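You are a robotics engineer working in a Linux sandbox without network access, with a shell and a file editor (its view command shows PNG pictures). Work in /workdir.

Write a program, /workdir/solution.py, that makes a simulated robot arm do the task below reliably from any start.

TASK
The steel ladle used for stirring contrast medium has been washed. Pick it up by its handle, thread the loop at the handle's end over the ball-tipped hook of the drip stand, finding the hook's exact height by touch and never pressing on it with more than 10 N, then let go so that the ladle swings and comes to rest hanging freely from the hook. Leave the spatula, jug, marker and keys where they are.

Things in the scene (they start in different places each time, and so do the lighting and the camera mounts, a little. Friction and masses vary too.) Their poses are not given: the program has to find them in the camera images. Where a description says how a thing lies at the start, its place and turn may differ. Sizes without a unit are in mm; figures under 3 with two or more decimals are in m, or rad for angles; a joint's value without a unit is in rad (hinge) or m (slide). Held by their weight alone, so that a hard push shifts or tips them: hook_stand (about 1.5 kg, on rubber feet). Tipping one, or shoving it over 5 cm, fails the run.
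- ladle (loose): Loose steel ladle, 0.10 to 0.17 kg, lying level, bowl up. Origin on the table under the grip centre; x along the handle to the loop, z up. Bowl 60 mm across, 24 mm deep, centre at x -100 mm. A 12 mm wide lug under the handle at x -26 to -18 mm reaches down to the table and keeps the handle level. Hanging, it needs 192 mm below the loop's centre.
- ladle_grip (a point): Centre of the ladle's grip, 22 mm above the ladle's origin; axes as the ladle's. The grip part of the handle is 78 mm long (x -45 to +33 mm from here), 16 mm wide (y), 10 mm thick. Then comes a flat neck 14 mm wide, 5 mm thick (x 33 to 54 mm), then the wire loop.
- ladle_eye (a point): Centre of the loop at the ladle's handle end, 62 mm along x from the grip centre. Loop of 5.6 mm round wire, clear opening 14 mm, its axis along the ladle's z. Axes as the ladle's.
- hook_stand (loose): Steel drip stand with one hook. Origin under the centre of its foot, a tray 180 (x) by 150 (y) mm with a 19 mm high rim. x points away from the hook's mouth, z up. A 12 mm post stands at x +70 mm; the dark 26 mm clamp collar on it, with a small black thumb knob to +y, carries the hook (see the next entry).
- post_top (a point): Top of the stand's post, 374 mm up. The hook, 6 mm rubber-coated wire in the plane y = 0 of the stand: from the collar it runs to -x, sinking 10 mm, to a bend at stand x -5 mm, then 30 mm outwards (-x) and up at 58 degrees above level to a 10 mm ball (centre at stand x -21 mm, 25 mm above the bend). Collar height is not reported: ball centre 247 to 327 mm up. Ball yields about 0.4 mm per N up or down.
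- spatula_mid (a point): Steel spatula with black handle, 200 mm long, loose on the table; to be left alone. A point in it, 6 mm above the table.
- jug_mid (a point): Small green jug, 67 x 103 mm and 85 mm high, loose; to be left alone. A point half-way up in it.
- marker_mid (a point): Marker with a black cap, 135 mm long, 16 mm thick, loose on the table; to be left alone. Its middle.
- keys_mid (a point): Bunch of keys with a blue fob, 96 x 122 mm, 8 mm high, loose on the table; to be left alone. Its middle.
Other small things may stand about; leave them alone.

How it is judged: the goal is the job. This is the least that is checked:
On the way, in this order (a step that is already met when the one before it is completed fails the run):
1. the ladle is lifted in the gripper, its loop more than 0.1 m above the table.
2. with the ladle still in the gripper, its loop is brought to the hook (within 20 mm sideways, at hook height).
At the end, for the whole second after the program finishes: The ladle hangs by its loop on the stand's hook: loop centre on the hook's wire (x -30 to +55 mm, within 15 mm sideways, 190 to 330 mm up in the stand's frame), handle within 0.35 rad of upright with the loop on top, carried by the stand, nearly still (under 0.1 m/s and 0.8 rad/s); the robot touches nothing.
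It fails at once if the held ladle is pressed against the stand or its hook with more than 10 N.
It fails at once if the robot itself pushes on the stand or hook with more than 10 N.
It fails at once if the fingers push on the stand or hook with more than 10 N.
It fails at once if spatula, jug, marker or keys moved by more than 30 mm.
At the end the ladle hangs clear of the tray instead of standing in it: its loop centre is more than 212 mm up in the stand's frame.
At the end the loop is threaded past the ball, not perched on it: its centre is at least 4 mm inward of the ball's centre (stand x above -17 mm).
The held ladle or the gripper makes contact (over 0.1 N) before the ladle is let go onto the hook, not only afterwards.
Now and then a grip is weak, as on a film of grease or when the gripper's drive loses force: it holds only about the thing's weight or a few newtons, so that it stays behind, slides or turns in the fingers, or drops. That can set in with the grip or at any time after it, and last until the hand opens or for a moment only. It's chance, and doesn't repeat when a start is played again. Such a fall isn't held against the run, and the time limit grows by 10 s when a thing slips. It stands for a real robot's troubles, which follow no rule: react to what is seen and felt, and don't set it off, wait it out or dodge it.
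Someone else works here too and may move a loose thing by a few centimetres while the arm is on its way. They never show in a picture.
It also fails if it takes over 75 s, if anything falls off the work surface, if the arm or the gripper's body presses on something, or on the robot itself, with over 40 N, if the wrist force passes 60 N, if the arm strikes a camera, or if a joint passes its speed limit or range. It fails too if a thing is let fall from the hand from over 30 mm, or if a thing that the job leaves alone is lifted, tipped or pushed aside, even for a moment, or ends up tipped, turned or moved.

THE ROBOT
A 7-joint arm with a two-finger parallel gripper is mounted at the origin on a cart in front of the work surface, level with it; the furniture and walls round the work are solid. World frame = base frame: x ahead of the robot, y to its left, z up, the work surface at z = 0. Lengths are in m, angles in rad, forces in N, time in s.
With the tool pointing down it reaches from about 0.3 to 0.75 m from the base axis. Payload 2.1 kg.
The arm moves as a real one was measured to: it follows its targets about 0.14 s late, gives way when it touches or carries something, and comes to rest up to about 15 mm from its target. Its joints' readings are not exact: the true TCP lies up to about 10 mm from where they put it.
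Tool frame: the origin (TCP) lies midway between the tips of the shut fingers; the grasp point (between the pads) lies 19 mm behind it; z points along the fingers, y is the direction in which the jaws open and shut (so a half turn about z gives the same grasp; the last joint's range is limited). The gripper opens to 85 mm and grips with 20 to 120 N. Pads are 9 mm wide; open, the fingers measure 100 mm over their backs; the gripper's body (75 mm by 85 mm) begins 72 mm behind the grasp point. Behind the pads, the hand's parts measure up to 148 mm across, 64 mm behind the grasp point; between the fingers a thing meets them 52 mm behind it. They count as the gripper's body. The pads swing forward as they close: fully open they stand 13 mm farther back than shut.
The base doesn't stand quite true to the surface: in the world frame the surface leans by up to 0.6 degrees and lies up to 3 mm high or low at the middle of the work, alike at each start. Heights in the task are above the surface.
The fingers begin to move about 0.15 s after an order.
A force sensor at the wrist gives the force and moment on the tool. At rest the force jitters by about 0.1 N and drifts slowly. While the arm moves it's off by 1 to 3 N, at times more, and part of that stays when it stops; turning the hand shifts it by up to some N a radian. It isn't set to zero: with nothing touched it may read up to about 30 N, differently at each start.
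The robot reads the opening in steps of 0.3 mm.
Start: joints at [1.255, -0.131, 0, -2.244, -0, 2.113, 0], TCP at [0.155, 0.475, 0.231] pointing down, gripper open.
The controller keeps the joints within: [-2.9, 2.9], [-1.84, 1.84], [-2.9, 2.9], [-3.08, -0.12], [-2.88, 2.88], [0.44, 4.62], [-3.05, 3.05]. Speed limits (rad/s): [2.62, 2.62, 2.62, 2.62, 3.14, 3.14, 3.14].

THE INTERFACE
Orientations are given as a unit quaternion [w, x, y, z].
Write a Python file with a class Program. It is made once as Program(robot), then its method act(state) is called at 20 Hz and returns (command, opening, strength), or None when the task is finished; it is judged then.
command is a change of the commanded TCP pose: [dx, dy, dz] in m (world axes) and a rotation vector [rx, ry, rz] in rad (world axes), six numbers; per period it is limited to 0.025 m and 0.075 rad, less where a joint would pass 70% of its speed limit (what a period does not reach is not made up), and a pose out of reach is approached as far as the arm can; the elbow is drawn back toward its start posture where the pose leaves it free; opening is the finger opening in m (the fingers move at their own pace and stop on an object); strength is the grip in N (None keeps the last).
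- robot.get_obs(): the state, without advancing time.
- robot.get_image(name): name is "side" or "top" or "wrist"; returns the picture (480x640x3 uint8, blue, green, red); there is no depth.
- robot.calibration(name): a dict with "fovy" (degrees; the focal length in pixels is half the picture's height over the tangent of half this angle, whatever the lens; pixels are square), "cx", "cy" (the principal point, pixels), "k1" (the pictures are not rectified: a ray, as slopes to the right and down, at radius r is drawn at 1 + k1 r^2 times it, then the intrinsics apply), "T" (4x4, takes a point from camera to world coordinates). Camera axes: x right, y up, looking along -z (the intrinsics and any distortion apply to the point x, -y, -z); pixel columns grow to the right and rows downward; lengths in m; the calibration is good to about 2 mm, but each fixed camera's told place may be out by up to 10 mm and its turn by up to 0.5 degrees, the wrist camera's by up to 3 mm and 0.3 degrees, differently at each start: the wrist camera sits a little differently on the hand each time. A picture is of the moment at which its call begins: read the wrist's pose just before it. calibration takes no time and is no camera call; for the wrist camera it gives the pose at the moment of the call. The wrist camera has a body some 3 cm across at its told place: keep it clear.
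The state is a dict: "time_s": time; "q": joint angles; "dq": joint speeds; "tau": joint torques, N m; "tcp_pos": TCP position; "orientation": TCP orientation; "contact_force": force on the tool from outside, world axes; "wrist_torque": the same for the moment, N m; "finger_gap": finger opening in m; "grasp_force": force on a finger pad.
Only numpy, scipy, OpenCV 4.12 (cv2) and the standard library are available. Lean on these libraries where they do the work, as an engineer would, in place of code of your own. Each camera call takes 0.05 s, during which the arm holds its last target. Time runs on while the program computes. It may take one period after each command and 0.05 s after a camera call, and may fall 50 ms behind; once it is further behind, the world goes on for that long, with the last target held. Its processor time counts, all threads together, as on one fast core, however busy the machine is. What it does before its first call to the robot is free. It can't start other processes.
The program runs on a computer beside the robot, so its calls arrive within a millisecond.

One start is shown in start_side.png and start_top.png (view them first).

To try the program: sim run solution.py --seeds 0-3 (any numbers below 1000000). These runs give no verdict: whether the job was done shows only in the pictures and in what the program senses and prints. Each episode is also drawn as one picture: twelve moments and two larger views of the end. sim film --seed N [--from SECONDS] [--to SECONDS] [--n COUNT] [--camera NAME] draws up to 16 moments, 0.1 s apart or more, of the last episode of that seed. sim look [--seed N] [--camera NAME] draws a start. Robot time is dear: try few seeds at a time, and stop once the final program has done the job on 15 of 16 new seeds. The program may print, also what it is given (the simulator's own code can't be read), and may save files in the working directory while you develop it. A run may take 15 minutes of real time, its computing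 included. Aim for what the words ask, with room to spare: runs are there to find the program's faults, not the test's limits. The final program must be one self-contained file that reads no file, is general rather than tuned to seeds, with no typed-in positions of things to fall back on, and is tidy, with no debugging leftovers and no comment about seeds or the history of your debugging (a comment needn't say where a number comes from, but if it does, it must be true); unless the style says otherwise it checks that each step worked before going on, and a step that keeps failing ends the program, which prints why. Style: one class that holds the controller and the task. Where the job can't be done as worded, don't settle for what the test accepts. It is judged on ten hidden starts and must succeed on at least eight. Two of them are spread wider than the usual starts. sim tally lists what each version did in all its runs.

View /workdir/start_side.png

View /workdir/start_top.png

```bash
cd /workdir; ls -la; sim --help; sim run --help; sim look --help; sim film --help; nproc; python3 -c "import cv2,scipy;print(cv2.__version__,scipy.__version__)"
```

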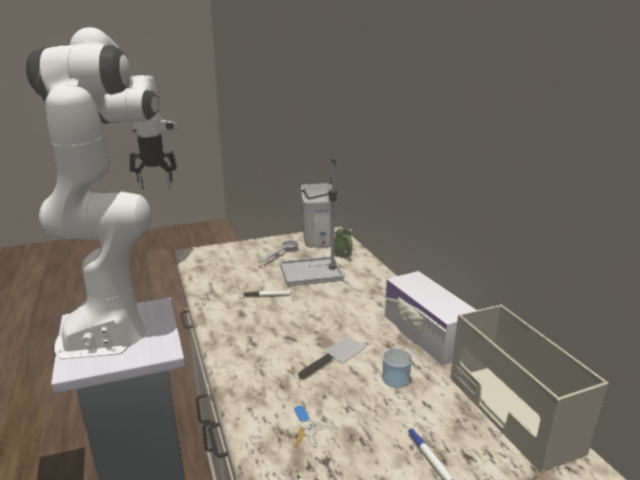

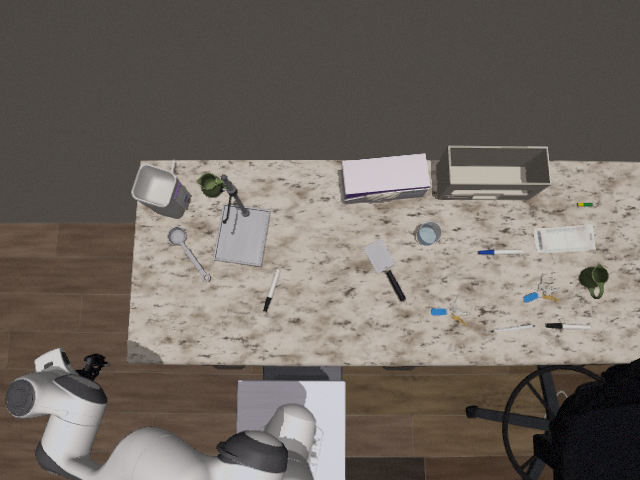

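```text
total 792
drwxr-xr-x  3 agent agent   4096 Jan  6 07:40 .
drwxr-xr-x 23 root  root    4096 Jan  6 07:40 ..
drwxr-xr-x  2 agent agent   4096 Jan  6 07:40 pics
-rw-r--r--  1 agent agent 312654 Jan  1  1970 start_side.png
-rw-r--r--  1 agent agent 480864 Jan  1  1970 start_top.png
usage: sim [-h] {run,look,film,tally} ...

positional arguments:
  {run,look,film,tally}

options:
  -h, --help            show this help message and exit
usage: sim run [-h] [--seeds SEEDS] [--film] program

positional arguments:
  program

options:
  -h, --help     show this help message and exit
  --seeds SEEDS
  --film
usage: sim look [-h] [--seed SEED] [--camera CAMERA]

options:
  -h, --help       show this help message and exit
  --seed SEED
  --camera CAMERA
usage: sim film [-h] [--seed SEED] [--from START] [--to STOP] [--n N]
                [--camera CAMERA]

options:
  -h, --help       show this help message and exit
  --seed SEED
  --from START
  --to STOP
  --n N
  --camera CAMERA
4
4.12.0 1.16.1
```

```bash
cd /workdir; for s in 0 1 2 3 4 5 6 7; do sim look --seed $s --camera top; done; sim look --seed 0 --camera wrist; sim look --seed 0; ls pics; sim tally
```

```text
picture: /workdir/pics/look_1.png
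picture: /workdir/pics/look_2.png
picture: /workdir/pics/look_3.png
picture: /workdir/pics/look_4.png
picture: /workdir/pics/look_5.png
picture: /workdir/pics/look_6.png
picture: /workdir/pics/look_7.png
picture: /workdir/pics/look_8.png
picture: /workdir/pics/look_9.png
picture: /workdir/pics/look_10.png
look_1.png
look_10.png
look_2.png
look_3.png
look_4.png
look_5.png
look_6.png
look_7.png
look_8.png
look_9.png
no runs yet
```

```bash
cd /workdir; python3 -c "
import cv2,numpy as np
I=[cv2.imread(f'pics/look_{i}.png') for i in range(1,11)]
print([i.shape for i in I])
c=[cv2.resize(i[120:400,90:490],None,fx=1.6,fy=1.6,interpolation=cv2.INTER_CUBIC) for i in I[:8]]
cv2.imwrite('m.png',np.vstack([np.hstack(c[0:2]),np.hstack(c[2:4])]))
cv2.imwrite('m2.png',np.vstack([np.hstack(c[4:6]),np.hstack(c[6:8])]))
"
```

View /workdir/m.png

View /workdir/m2.png

View /workdir/pics/look_9.png

```text
[(480, 640, 3), (480, 640, 3), (480, 640, 3), (480, 640, 3), (480, 640, 3), (480, 640, 3), (480, 640, 3), (480, 640, 3), (480, 640, 3), (480, 640, 3)]
```

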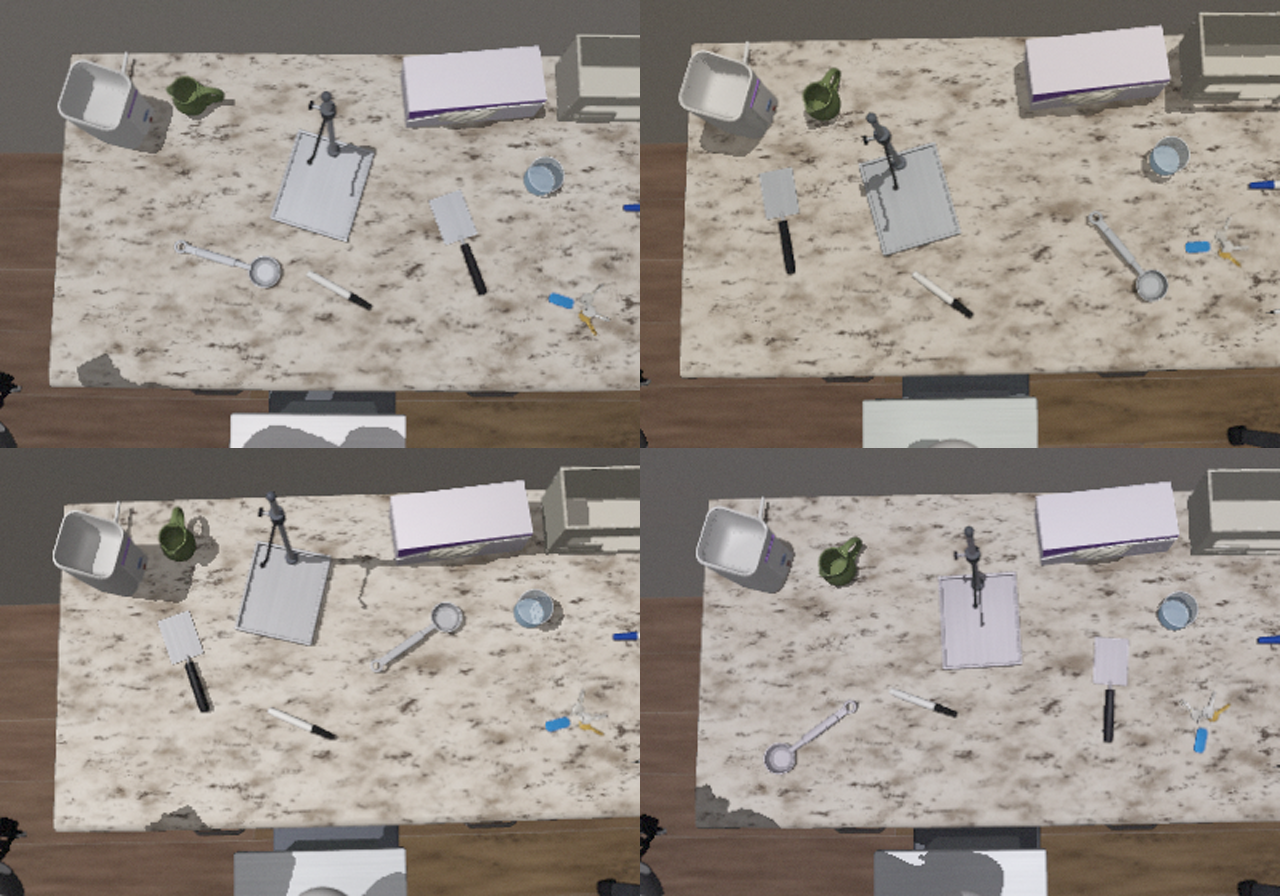

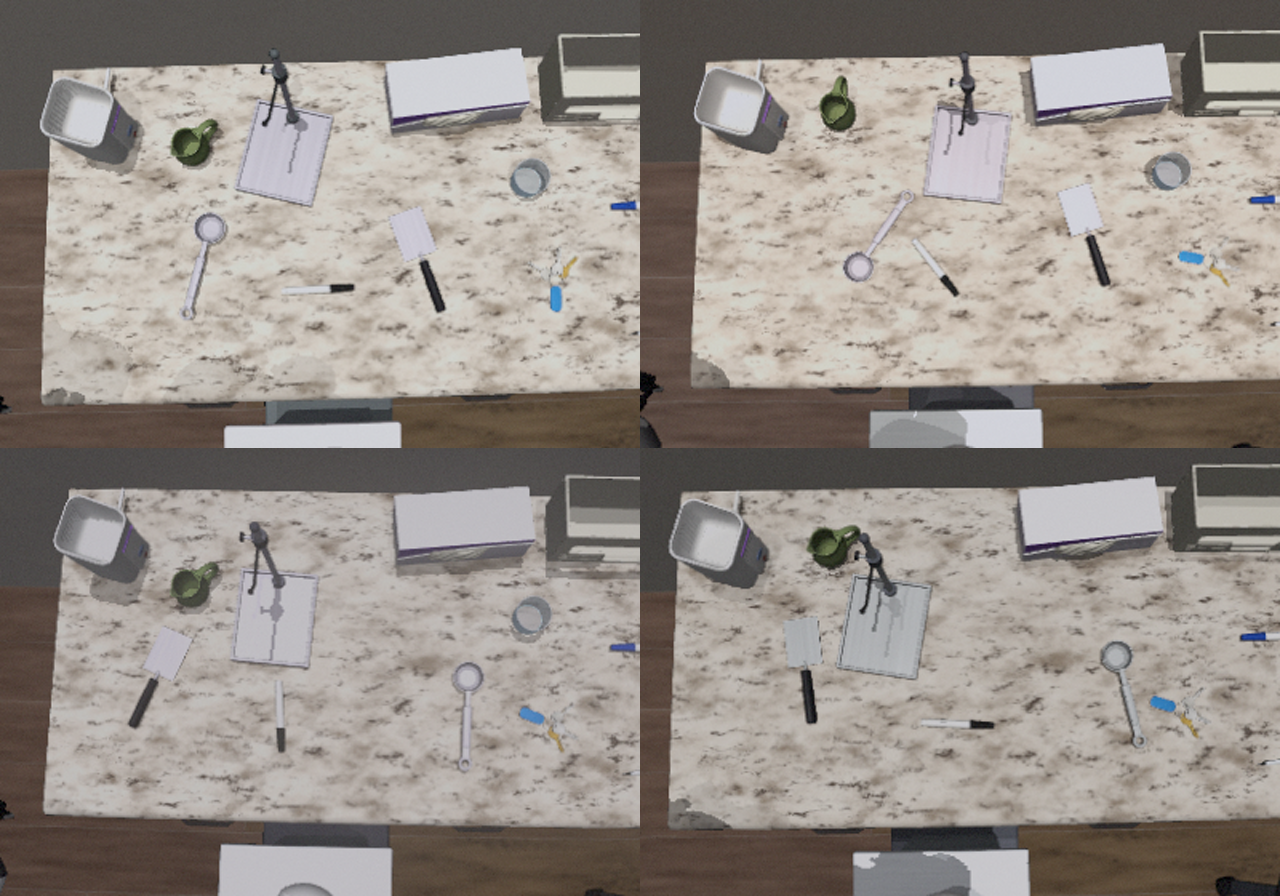

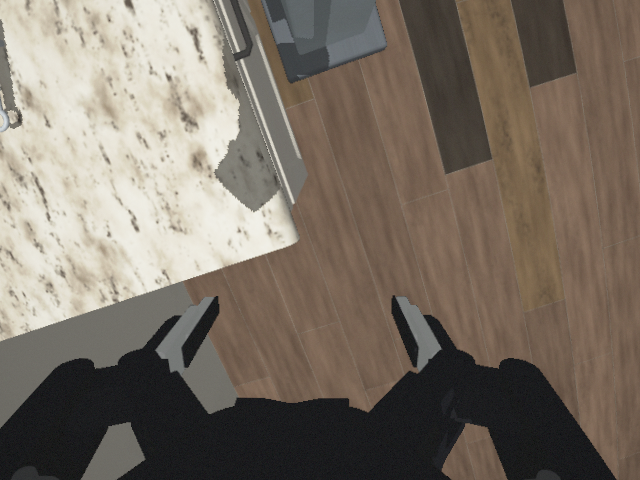

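```bash
cd /workdir; mkdir -p d; cat > p0.py <<'E'
import numpy as np, pickle, time, os
np.set_printoptions(precision=4,suppress=True)
class Program:
    def __init__(s,r):
        s.r=r
    def act(s,st):
        r=s.r
        print(st)
        D={'st':st}
        for n in ('top','side','wrist'):
            c=r.calibration(n); print(n,c); D[n]=(c,r.get_image(n))
        k=len(os.listdir('/workdir/d'))
        pickle.dump(D,open(f'/workdir/d/s{k}.pk','wb'))
        return None
E
sim run p0.py --seeds 0-1; ls d pics
```

```text
seed 0: ran (1.45 s)
  peaks (forces smoothed over 0.04 s; joint_speed as a share of its limit): {'wrist_N': 0.03, 'joint_speed': 0.0}
  printed:
    {'time_s': 0.0, 'q': array([ 1.255 , -0.1306, -0.0011, -2.2432, -0.    ,  2.1125,  0.    ]), 'dq': array([-0.0007, -0.0006, -0.0008, -0.0003,  0.0004,  0.0014, -0.0001]), 'tau': array([  0.1786, -26.5481,   0.2314,  23.0799,   0.6713,   2.3855,
             0.0017]), 'tcp_pos': array([0.1558, 0.4753, 0.2313]), 'orientation': array([-0.    ,  0.8098,  0.5867, -0.0001]), 'contact_force': array([  4.3626,   8.2308, -13.7767]), 'wrist_torque': array([ 0.2096, -0.2578, -0.0888]), 'grasp_force': 0.0, 'finger_gap': 0.085504}
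    top {'fovy': 50.58518957325807, 'cx': 315.05057211729473, 'cy': 239.34122436956727, 'k1': -0.08106936764489113, 'T': array([[-0.0002,  0.9845, -0.1754,  0.2973],
           [-1.    , -0.0001,  0.0009, -0.0739],
           [ 0.0009,  0.1754,  0.9845,  1.5208],
           [ 0.    ,  0.    ,  0.    ,  1.    ]])}
    side {'fovy': 49.945139673098424, 'cx': 317.2158641202753, 'cy': 235.85774706017992, 'k1': -0.06102466887100644, 'T': array([[ 0.9263,  0.1672, -0.3377,  0.0651],
           [-0.3762,  0.3595, -0.8539, -1.2193],
           [-0.0213,  0.918 ,  0.3959,  0.7435],
           [ 0.    ,  0.    ,  0.    ,  1.    ]])}
    wrist {'fovy': 68.72376651273126, 'cx': 322.188653896557, 'cy': 236.95123857810393, 'k1': -0.06522909594026996, 'T': array([[-0.9501, -0.3006, -0.0835,  0.1235],
           [ 0.3119, -0.9146, -0.2574,  0.4047],
           [ 0.001 , -0.2706,  0.9627,  0.4037],
           [ 0.    ,  0.    ,  0.    ,  1.    ]])}
seed 1: ran (1.45 s)
  peaks (forces smoothed over 0.04 s; joint_speed as a share of its limit): {'wrist_N': 0.03, 'joint_speed': 0.0}
  printed:
    {'time_s': 0.0, 'q': array([ 1.255 , -0.1306, -0.0011, -2.2432,  0.    ,  2.1125, -0.    ]), 'dq': array([-0.0006, -0.0003,  0.0008,  0.0004,  0.0005,  0.0008,  0.0002]), 'tau': array([  0.185 , -26.5006,   0.2542,  23.1365,   0.7136,   2.4037,
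             0.0009]), 'tcp_pos': array([0.1558, 0.4753, 0.2313]), 'orientation': array([-0.    ,  0.8098,  0.5867, -0.0001]), 'contact_force': array([ 1.1831, -7.9566, -3.5555]), 'wrist_torque': array([-0.0876,  0.0232, -0.0916]), 'grasp_force': 0.0, 'finger_gap': 0.085504}
    top {'fovy': 50.58518957325807, 'cx': 315.05057211729473, 'cy': 239.34122436956727, 'k1': -0.08106936764489113, 'T': array([[-0.019 ,  0.9883, -0.1516,  0.2921],
           [-0.9998, -0.0187,  0.0029, -0.083 ],
           [ 0.0001,  0.1516,  0.9884,  1.5131],
           [ 0.    ,  0.    ,  0.    ,  1.    ]])}
    side {'fovy': 49.945139673098424, 'cx': 317.2158641202753, 'cy': 235.85774706017992, 'k1': -0.06102466887100644, 'T': array([[ 0.9309,  0.1627, -0.3271,  0.0827],
           [-0.3653,  0.3963, -0.8423, -1.2148],
           [-0.0074,  0.9036,  0.4284,  0.7672],
           [ 0.    ,  0.    ,  0.    ,  1.    ]])}
    wrist {'fovy': 68.72376651273126, 'cx': 322.188653896557, 'cy': 236.95123857810393, 'k1': -0.06522909594026996, 'T': array([[-0.9501, -0.3006, -0.0835,  0.1235],
           [ 0.3119, -0.9146, -0.2574,  0.4047],
           [ 0.001 , -0.2706,  0.9627,  0.4037],
           [ 0.    ,  0.    ,  0.    ,  1.    ]])}
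2 run
d:
s0.pk
s1.pk

pics:
look_1.png
look_10.png
look_2.png
look_3.png
look_4.png
look_5.png
look_6.png
look_7.png
look_8.png
look_9.png
```

```bash
cd /workdir; for s in 8 9 10 11 12 13 14 15 16 17 18 19 20 21 22 23; do sim look --seed $s --camera top >/dev/null; done
cat > kin.py <<'E'
import numpy as np
from scipy.spatial.transform import Rotation as Ro
np.set_printoptions(precision=3,suppress=True,linewidth=150)
A=[0,0,0,.0825,-.0825,0,.088];D=[.333,0,.316,0,.384,0,0];AL=np.array([0,-1,1,1,-1,1,1])*np.pi/2
def fk(q,tool=np.eye(4),all=False):
    T=np.eye(4);Ts=[]
    for a,d,al,t in zip(A,D,AL,q):
        c,s,ca,sa=np.cos(t),np.sin(t),np.cos(al),np.sin(al)
        T=T@np.array([[c,-s,0,a],[s*ca,c*ca,-sa,-sa*d],[s*sa,c*sa,ca,ca*d],[0,0,0,1]]);Ts.append(T)
    return (T@tool,Ts) if all else T@tool
q0=np.array([ 1.255 , -0.1306, -0.0011, -2.2432, -0.    ,  2.1125,  0.    ])
TOOL=np.eye(4);TOOL[2,3]=fk(q0)[2,3]-.2313
def ik(p,R,q):
    q=q.copy()
    for i in range(400):
        T,Ts=fk(q,TOOL,True)
        e=np.r_[p-T[:3,3],Ro.from_matrix(R@T[:3,:3].T).as_rotvec()]
        J=np.array([np.r_[np.cross(t[:3,2],T[:3,3]-t[:3,3]),t[:3,2]] for t in Ts]).T
        Jp=J.T@np.linalg.inv(J@J.T+1e-5*np.eye(6))
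        n=np.zeros(7);n[2]=-q[2]
        q+=Jp@e*.2+(np.eye(7)-Jp@J)@n*.1
    return q,np.linalg.norm(e)
if __name__=='__main__':
    print(fk(q0,TOOL),TOOL[2,3])
    for x,y,z,yaw in [(.47,0.0,.247,0),(.47,.2,.247,-.4),(.47,.2,.327,.4),(.6,.0,.327,-.4),(.6,.2,.247,0),(.42,0,.247,.3)]:
      for pitch in (30,45,55):
        R=Ro.from_euler('z',yaw)*Ro.from_euler('y',-np.radians(pitch))*Ro.from_matrix([[-1,0,0],[0,1,0],[0,0,-1]])
        R=R.as_matrix()
        p=np.array([x,y,z-.02])-R@np.array([-.075,0,-.04])
        q=q0.copy();q[0]=0;q[6]=3
        q,e=ik(p,R,q);print((x,y,z,yaw),pitch,q,round(e,4),fk(q,TOOL,True)[1][5][:3,3])
E
python3 kin.py
python3 -c "
import cv2,numpy as np
I=[cv2.imread(f'pics/look_{i}.png') for i in range(11,27)]
c=[i[130:380,110:460] for i in I]
cv2.imwrite('m.png',np.vstack([np.hstack(c[k*4:k*4+4]) for k in range(4)]))
"
```

View /workdir/m.png

```text
[[ 0.312  0.95  -0.     0.156]
 [ 0.95  -0.312 -0.     0.475]
 [-0.    -0.    -1.     0.231]
 [ 0.     0.     0.     1.   ]] 0.29840636821602445
(0.47, 0.0, 0.247, 0) 30 [-0.    -0.484  0.    -3.066  0.001  3.106  3.141] 0.0 [0.2   0.    0.369]
(0.47, 0.0, 0.247, 0) 45 [ 0.    -0.179 -0.    -3.148  0.     3.755  3.142] 0.0 [0.172 0.    0.294]
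(0.47, 0.0, 0.247, 0) 55 [ 0.     0.152 -0.    -3.111 -0.     4.223  3.142] 0.0 [ 0.165 -0.     0.242]
(0.47, 0.2, 0.247, -0.4) 30 [ 0.619 -0.202  0.    -2.638 -0.867  2.549  4.868] 0.0 [0.268 0.191 0.42 ]
(0.47, 0.2, 0.247, -0.4) 45 [ 0.686 -0.122  0.    -2.639 -1.341  2.444  5.346] 0.0 [0.259 0.212 0.394]
(0.47, 0.2, 0.247, -0.4) 55 [ 0.75  -0.044  0.    -2.632 -1.548  2.297  5.587] 0.0 [0.249 0.232 0.369]
(0.47, 0.2, 0.327, 0.4) 30 [ 0.403 -0.569  0.    -2.869 -0.004  2.824  3.148] 0.0 [0.221 0.094 0.449]
(0.47, 0.2, 0.327, 0.4) 45 [ 0.485 -0.448  0.01  -3.015  0.298  3.359  2.921] 0.0 [0.189 0.102 0.376]
(0.47, 0.2, 0.327, 0.4) 55 [ 0.407 -0.239 -0.    -3.057  0.01   3.778  3.138] 0.0 [0.189 0.081 0.322]
(0.6, 0.0, 0.327, -0.4) 30 [ 0.077 -0.223  0.    -2.515 -0.572  2.704  4.09 ] 0.0 [0.352 0.027 0.468]
(0.6, 0.0, 0.327, -0.4) 45 [ 0.023 -0.172  0.    -2.527 -1.416  2.844  4.858] 0.0 [0.357 0.008 0.446]
(0.6, 0.0, 0.327, -0.4) 55 [-2.903 -2.549  0.02  -2.279 -0.547  5.091  6.442] 0.0 [0.417 0.093 0.465]
(0.6, 0.2, 0.247, 0) 30 [ 0.32   0.025  0.    -2.463 -0.808  2.922  4.217] 0.0 [0.37  0.123 0.392]
(0.6, 0.2, 0.247, 0) 45 [ 0.308  0.101  0.    -2.363 -1.935  2.91   5.307] 0.0 [0.399 0.127 0.392]
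(0.6, 0.2, 0.247, 0) 55 [-2.634 -2.72   0.    -2.252 -0.418  4.903  6.509] 0.0 [0.395 0.22  0.384]
(0.42, 0, 0.247, 0.3) 30 [-0.017 -0.697 -0.    -3.14   0.678  2.891  2.203] 0.0 [ 0.171 -0.003  0.387]
(0.42, 0, 0.247, 0.3) 45 [ 0.727 -0.739 -0.924 -3.249  0.486  3.53   2.052] 0.0001 [ 0.144 -0.004  0.328]
(0.42, 0, 0.247, 0.3) 55 [ 1.154 -1.283 -1.493 -3.207  0.616  4.019  1.446] 0.0001 [0.157 0.01  0.323]
```

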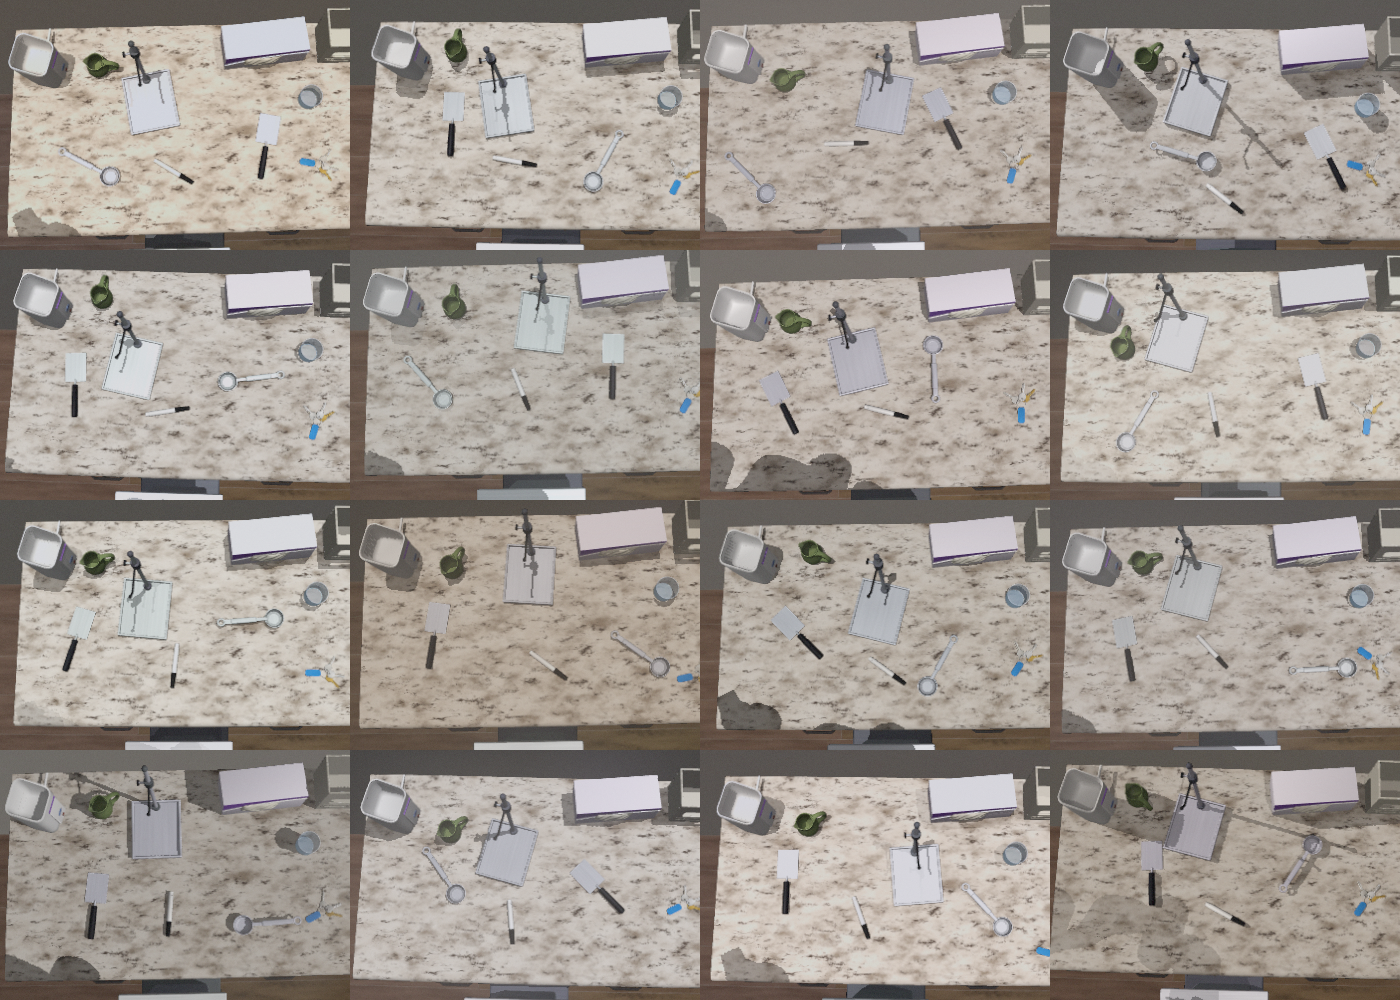

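```bash
cd /workdir; python3 -c "
import cv2,numpy as np
I=[cv2.imread(f'pics/look_{i}.png') for i in range(11,27)]
c=[]
for i in I:
    f=cv2.GaussianBlur(i[130:380,110:460].astype(np.float32),(0,0),.7)
    b=np.log(f[...,0]+5)-np.log(f[...,2]+5)
    b-=np.median(b)
    c.append(np.clip(100+b*1000,0,255).astype(np.uint8))
cv2.imwrite('m.png',np.vstack([np.hstack(c[k*4:k*4+4]) for k in range(4)]))
"
```

View /workdir/m.png

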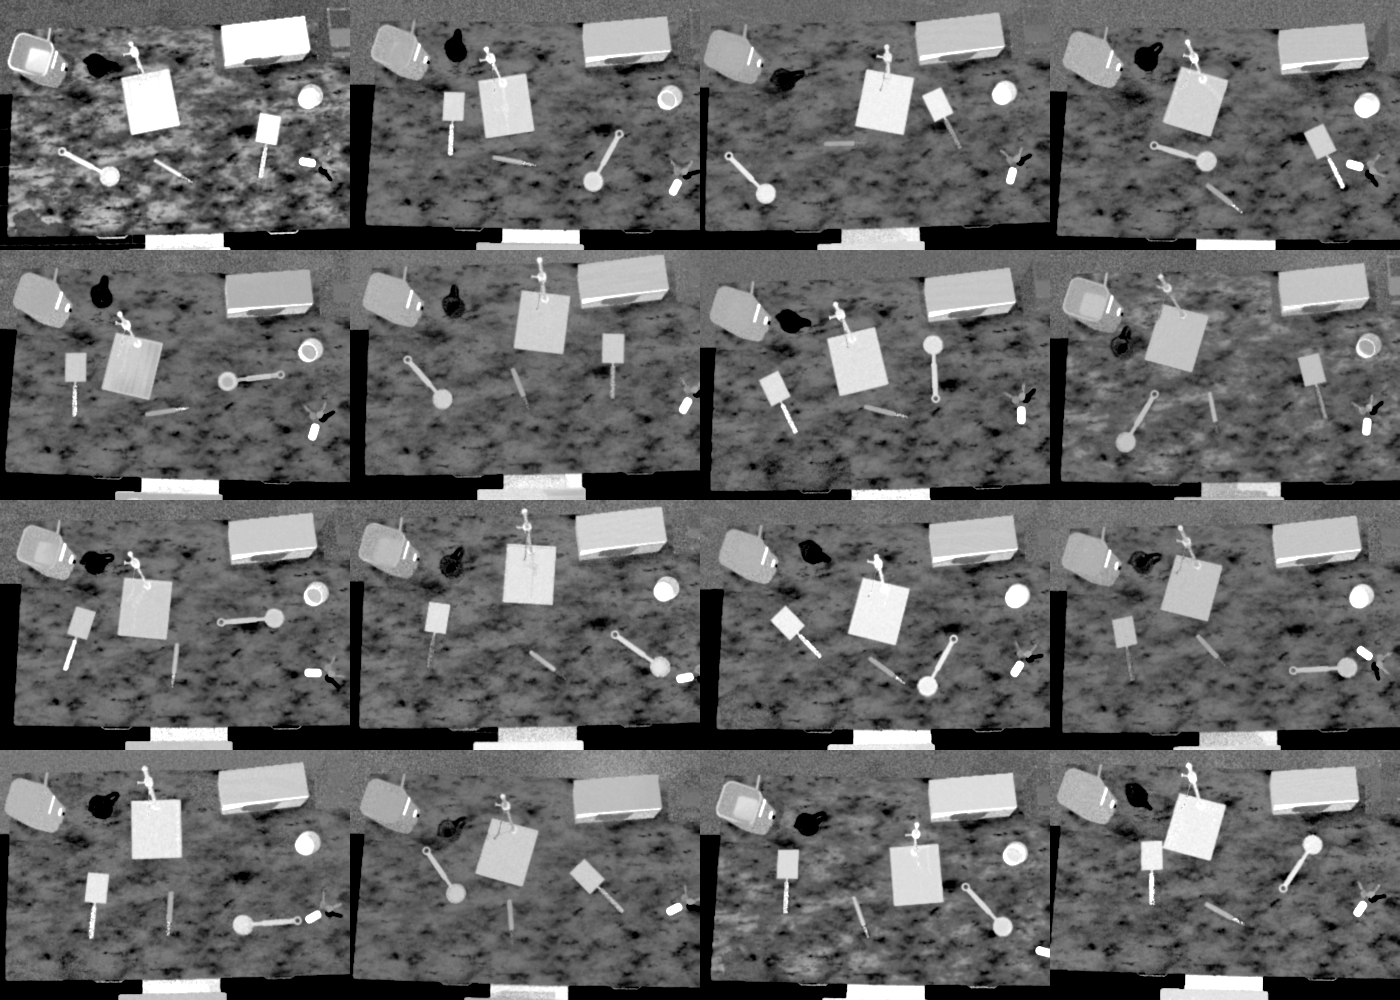

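```bash
cd /workdir; cat > vis.py <<'E'
import numpy as np, cv2
def project(cal,P):
    T=cal['T'];c=(np.asarray(P)-T[:3,3])@T[:3,:3]
    d=np.maximum(-c[...,2],1e-3)
    x,y=c[...,0]/d,-c[...,1]/d
    f=240/np.tan(np.radians(cal['fovy'])/2)
    k=f*(1+cal['k1']*np.minimum(x*x+y*y,3))
    return np.stack([cal['cx']+k*x,cal['cy']+k*y],-1)
def steel(img):
    f=cv2.GaussianBlur(img.astype(np.float32),(0,0),.7)
    return (f[...,0]-f[...,2])/(f[...,0]+f[...,2]+40)
def ladle_sd(x,y):
    bowl=np.hypot(x+.1,y)-.03
    grip=np.maximum(abs(x+.006)-.039,abs(y)-.008)
    neck=np.maximum(abs(x+.008)-.062,abs(y)-.006)
    loop=abs(np.hypot(x-.062,y)-.0098)-.0028
    return np.minimum.reduce([bowl,grip,neck,loop])
def tray_sd(x,y):
    return np.maximum(abs(x)-.09,abs(y)-.075)
def match(cal,img,sd,z,yaws,lo,hi,res,reach,band):
    xs,ys=np.arange(lo[0]-reach,hi[0]+reach,res),np.arange(lo[1]-reach,hi[1]+reach,res)
    X,Y=np.meshgrid(xs,ys,indexing='ij')
    uv=project(cal,np.stack([X,Y,np.full_like(X,z)],-1)).astype(np.float32)
    s=steel(img);m=np.median(s[160:360,140:500])
    plan=np.clip(cv2.remap(s-m,uv,None,cv2.INTER_LINEAR),-.01,.07)
    n=int(reach/res);g=np.arange(-n,n+1)*res
    gx,gy=np.meshgrid(g,g,indexing='ij');best=[]
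    for a in yaws:
        d=sd(np.cos(a)*gx+np.sin(a)*gy,-np.sin(a)*gx+np.cos(a)*gy)
        t=np.clip(.5-d/res/1.5,0,1);w=(d<band).astype(np.float32);N=w.sum()
        t=((t-(t*w).sum()/N)*w).astype(np.float32);t/=np.linalg.norm(t)
        c=cv2.matchTemplate(plan,t,cv2.TM_CCORR)
        v=cv2.matchTemplate(plan*plan,w,cv2.TM_CCORR)-cv2.matchTemplate(plan,w,cv2.TM_CCORR)**2/N
        sc=c/np.sqrt(np.maximum(v,0)+N*.006**2)
        i,j=np.unravel_index(sc.argmax(),sc.shape);best.append((sc[i,j],xs[i+n],ys[j+n],a))
    return sorted(best,reverse=True)
if __name__=='__main__':
    import pickle,time
    cv2.setNumThreads(1)
    cal=pickle.load(open('d/s0.pk','rb'))['top'][0]
    for f in [f'pics/look_{i}.png' for i in list(range(1,9))+list(range(11,27))]+['start_top.png']:
        img=cv2.imread(f);t=time.time()
        L=match(cal,img,ladle_sd,.022,np.radians(np.arange(0,360,6)),(.25,-.55),(.78,.55),.004,.145,.014)
        S=match(cal,img,tray_sd,.015,np.radians(np.arange(-90,90,4)),(.35,-.4),(.78,.45),.005,.14,.014)
        o=[l for l in L if np.hypot(l[1]-L[0][1],l[2]-L[0][2])>.1][:1]
        print(f,np.round(L[0],3),np.round(o[0][0],2) if o else '',np.round(S[0],3),round(time.time()-t,2))
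E
python3 vis.py
```

```text
pics/look_1.png [0.901 0.445 0.201 1.257] 0.65 [ 0.929  0.58  -0.005 -0.314] 0.21
pics/look_2.png [ 0.889  0.465 -0.291  0.733] 0.68 [0.92  0.555 0.095 0.314] 0.2
pics/look_3.png [ 0.924  0.549 -0.155  2.199] 0.68 [ 0.909  0.655  0.07  -0.244] 0.19
pics/look_4.png [0.913 0.401 0.253 5.341] 0.66 [ 0.913  0.605 -0.035  0.035] 0.19
pics/look_5.png [0.895 0.401 0.229 2.932] 0.66 [ 0.922  0.64   0.07  -0.244] 0.19
pics/look_6.png [0.878 0.505 0.133 5.655] 0.67 [ 0.909  0.64  -0.01  -0.105] 0.19
pics/look_7.png [ 0.836  0.397 -0.271  3.037] 0.65 [ 0.89   0.61   0.09  -0.105] 0.2
pics/look_8.png [ 0.922  0.437 -0.315  3.351] 0.67 [ 0.9    0.59   0.145 -0.175] 0.19
pics/look_11.png [0.865 0.409 0.297 1.152] 0.64 [0.927 0.59  0.09  0.175] 0.19
pics/look_12.png [ 0.94   0.437 -0.235  5.76 ] 0.66 [0.94  0.58  0.075 0.175] 0.19
pics/look_13.png [0.91  0.385 0.409 0.838] 0.68 [ 0.947  0.59  -0.015 -0.175] 0.19
pics/look_14.png [0.892 0.441 0.165 1.257] 0.69 [ 0.917  0.59   0.105 -0.314] 0.19
pics/look_15.png [ 0.886  0.513 -0.239  4.817] 0.67 [ 0.898  0.545  0.145 -0.244] 0.19
pics/look_16.png [0.915 0.521 0.329 0.733] 0.66 [ 0.914  0.685 -0.035 -0.105] 0.19
pics/look_17.png [ 0.888  0.509 -0.163  3.142] 0.66 [0.946 0.56  0.07  0.244] 0.2
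pics/look_18.png [0.895 0.405 0.257 5.76 ] 0.69 [ 0.9    0.635  0.165 -0.244] 0.21
pics/look_19.png [ 0.893  0.533 -0.183  1.676] 0.69 [ 0.922  0.57   0.105 -0.105] 0.19
pics/look_20.png [ 0.943  0.453 -0.303  0.942] 0.66 [ 0.924  0.675  0.005 -0.035] 0.19
pics/look_21.png [ 0.922  0.425 -0.191  5.76 ] 0.67 [ 0.949  0.56   0.005 -0.244] 0.2
pics/look_22.png [ 0.857  0.385 -0.247  1.676] 0.67 [ 0.925  0.635  0.12  -0.244] 0.2
pics/look_23.png [ 0.895  0.377 -0.283  4.817] 0.66 [0.952 0.66  0.075 0.035] 0.2
pics/look_24.png [0.907 0.545 0.281 0.628] 0.63 [ 0.925  0.59   0.07  -0.244] 0.19
pics/look_25.png [ 0.943  0.437 -0.295  0.733] 0.69 [ 0.927  0.52  -0.105  0.105] 0.19
pics/look_26.png [ 0.928  0.529 -0.191  2.513] 0.7 [ 0.93   0.67   0.11  -0.244] 0.19
start_top.png [0.926 0.497 0.285 3.77 ] 0.65 [ 0.906  0.58   0.145 -0.175] 0.19
```

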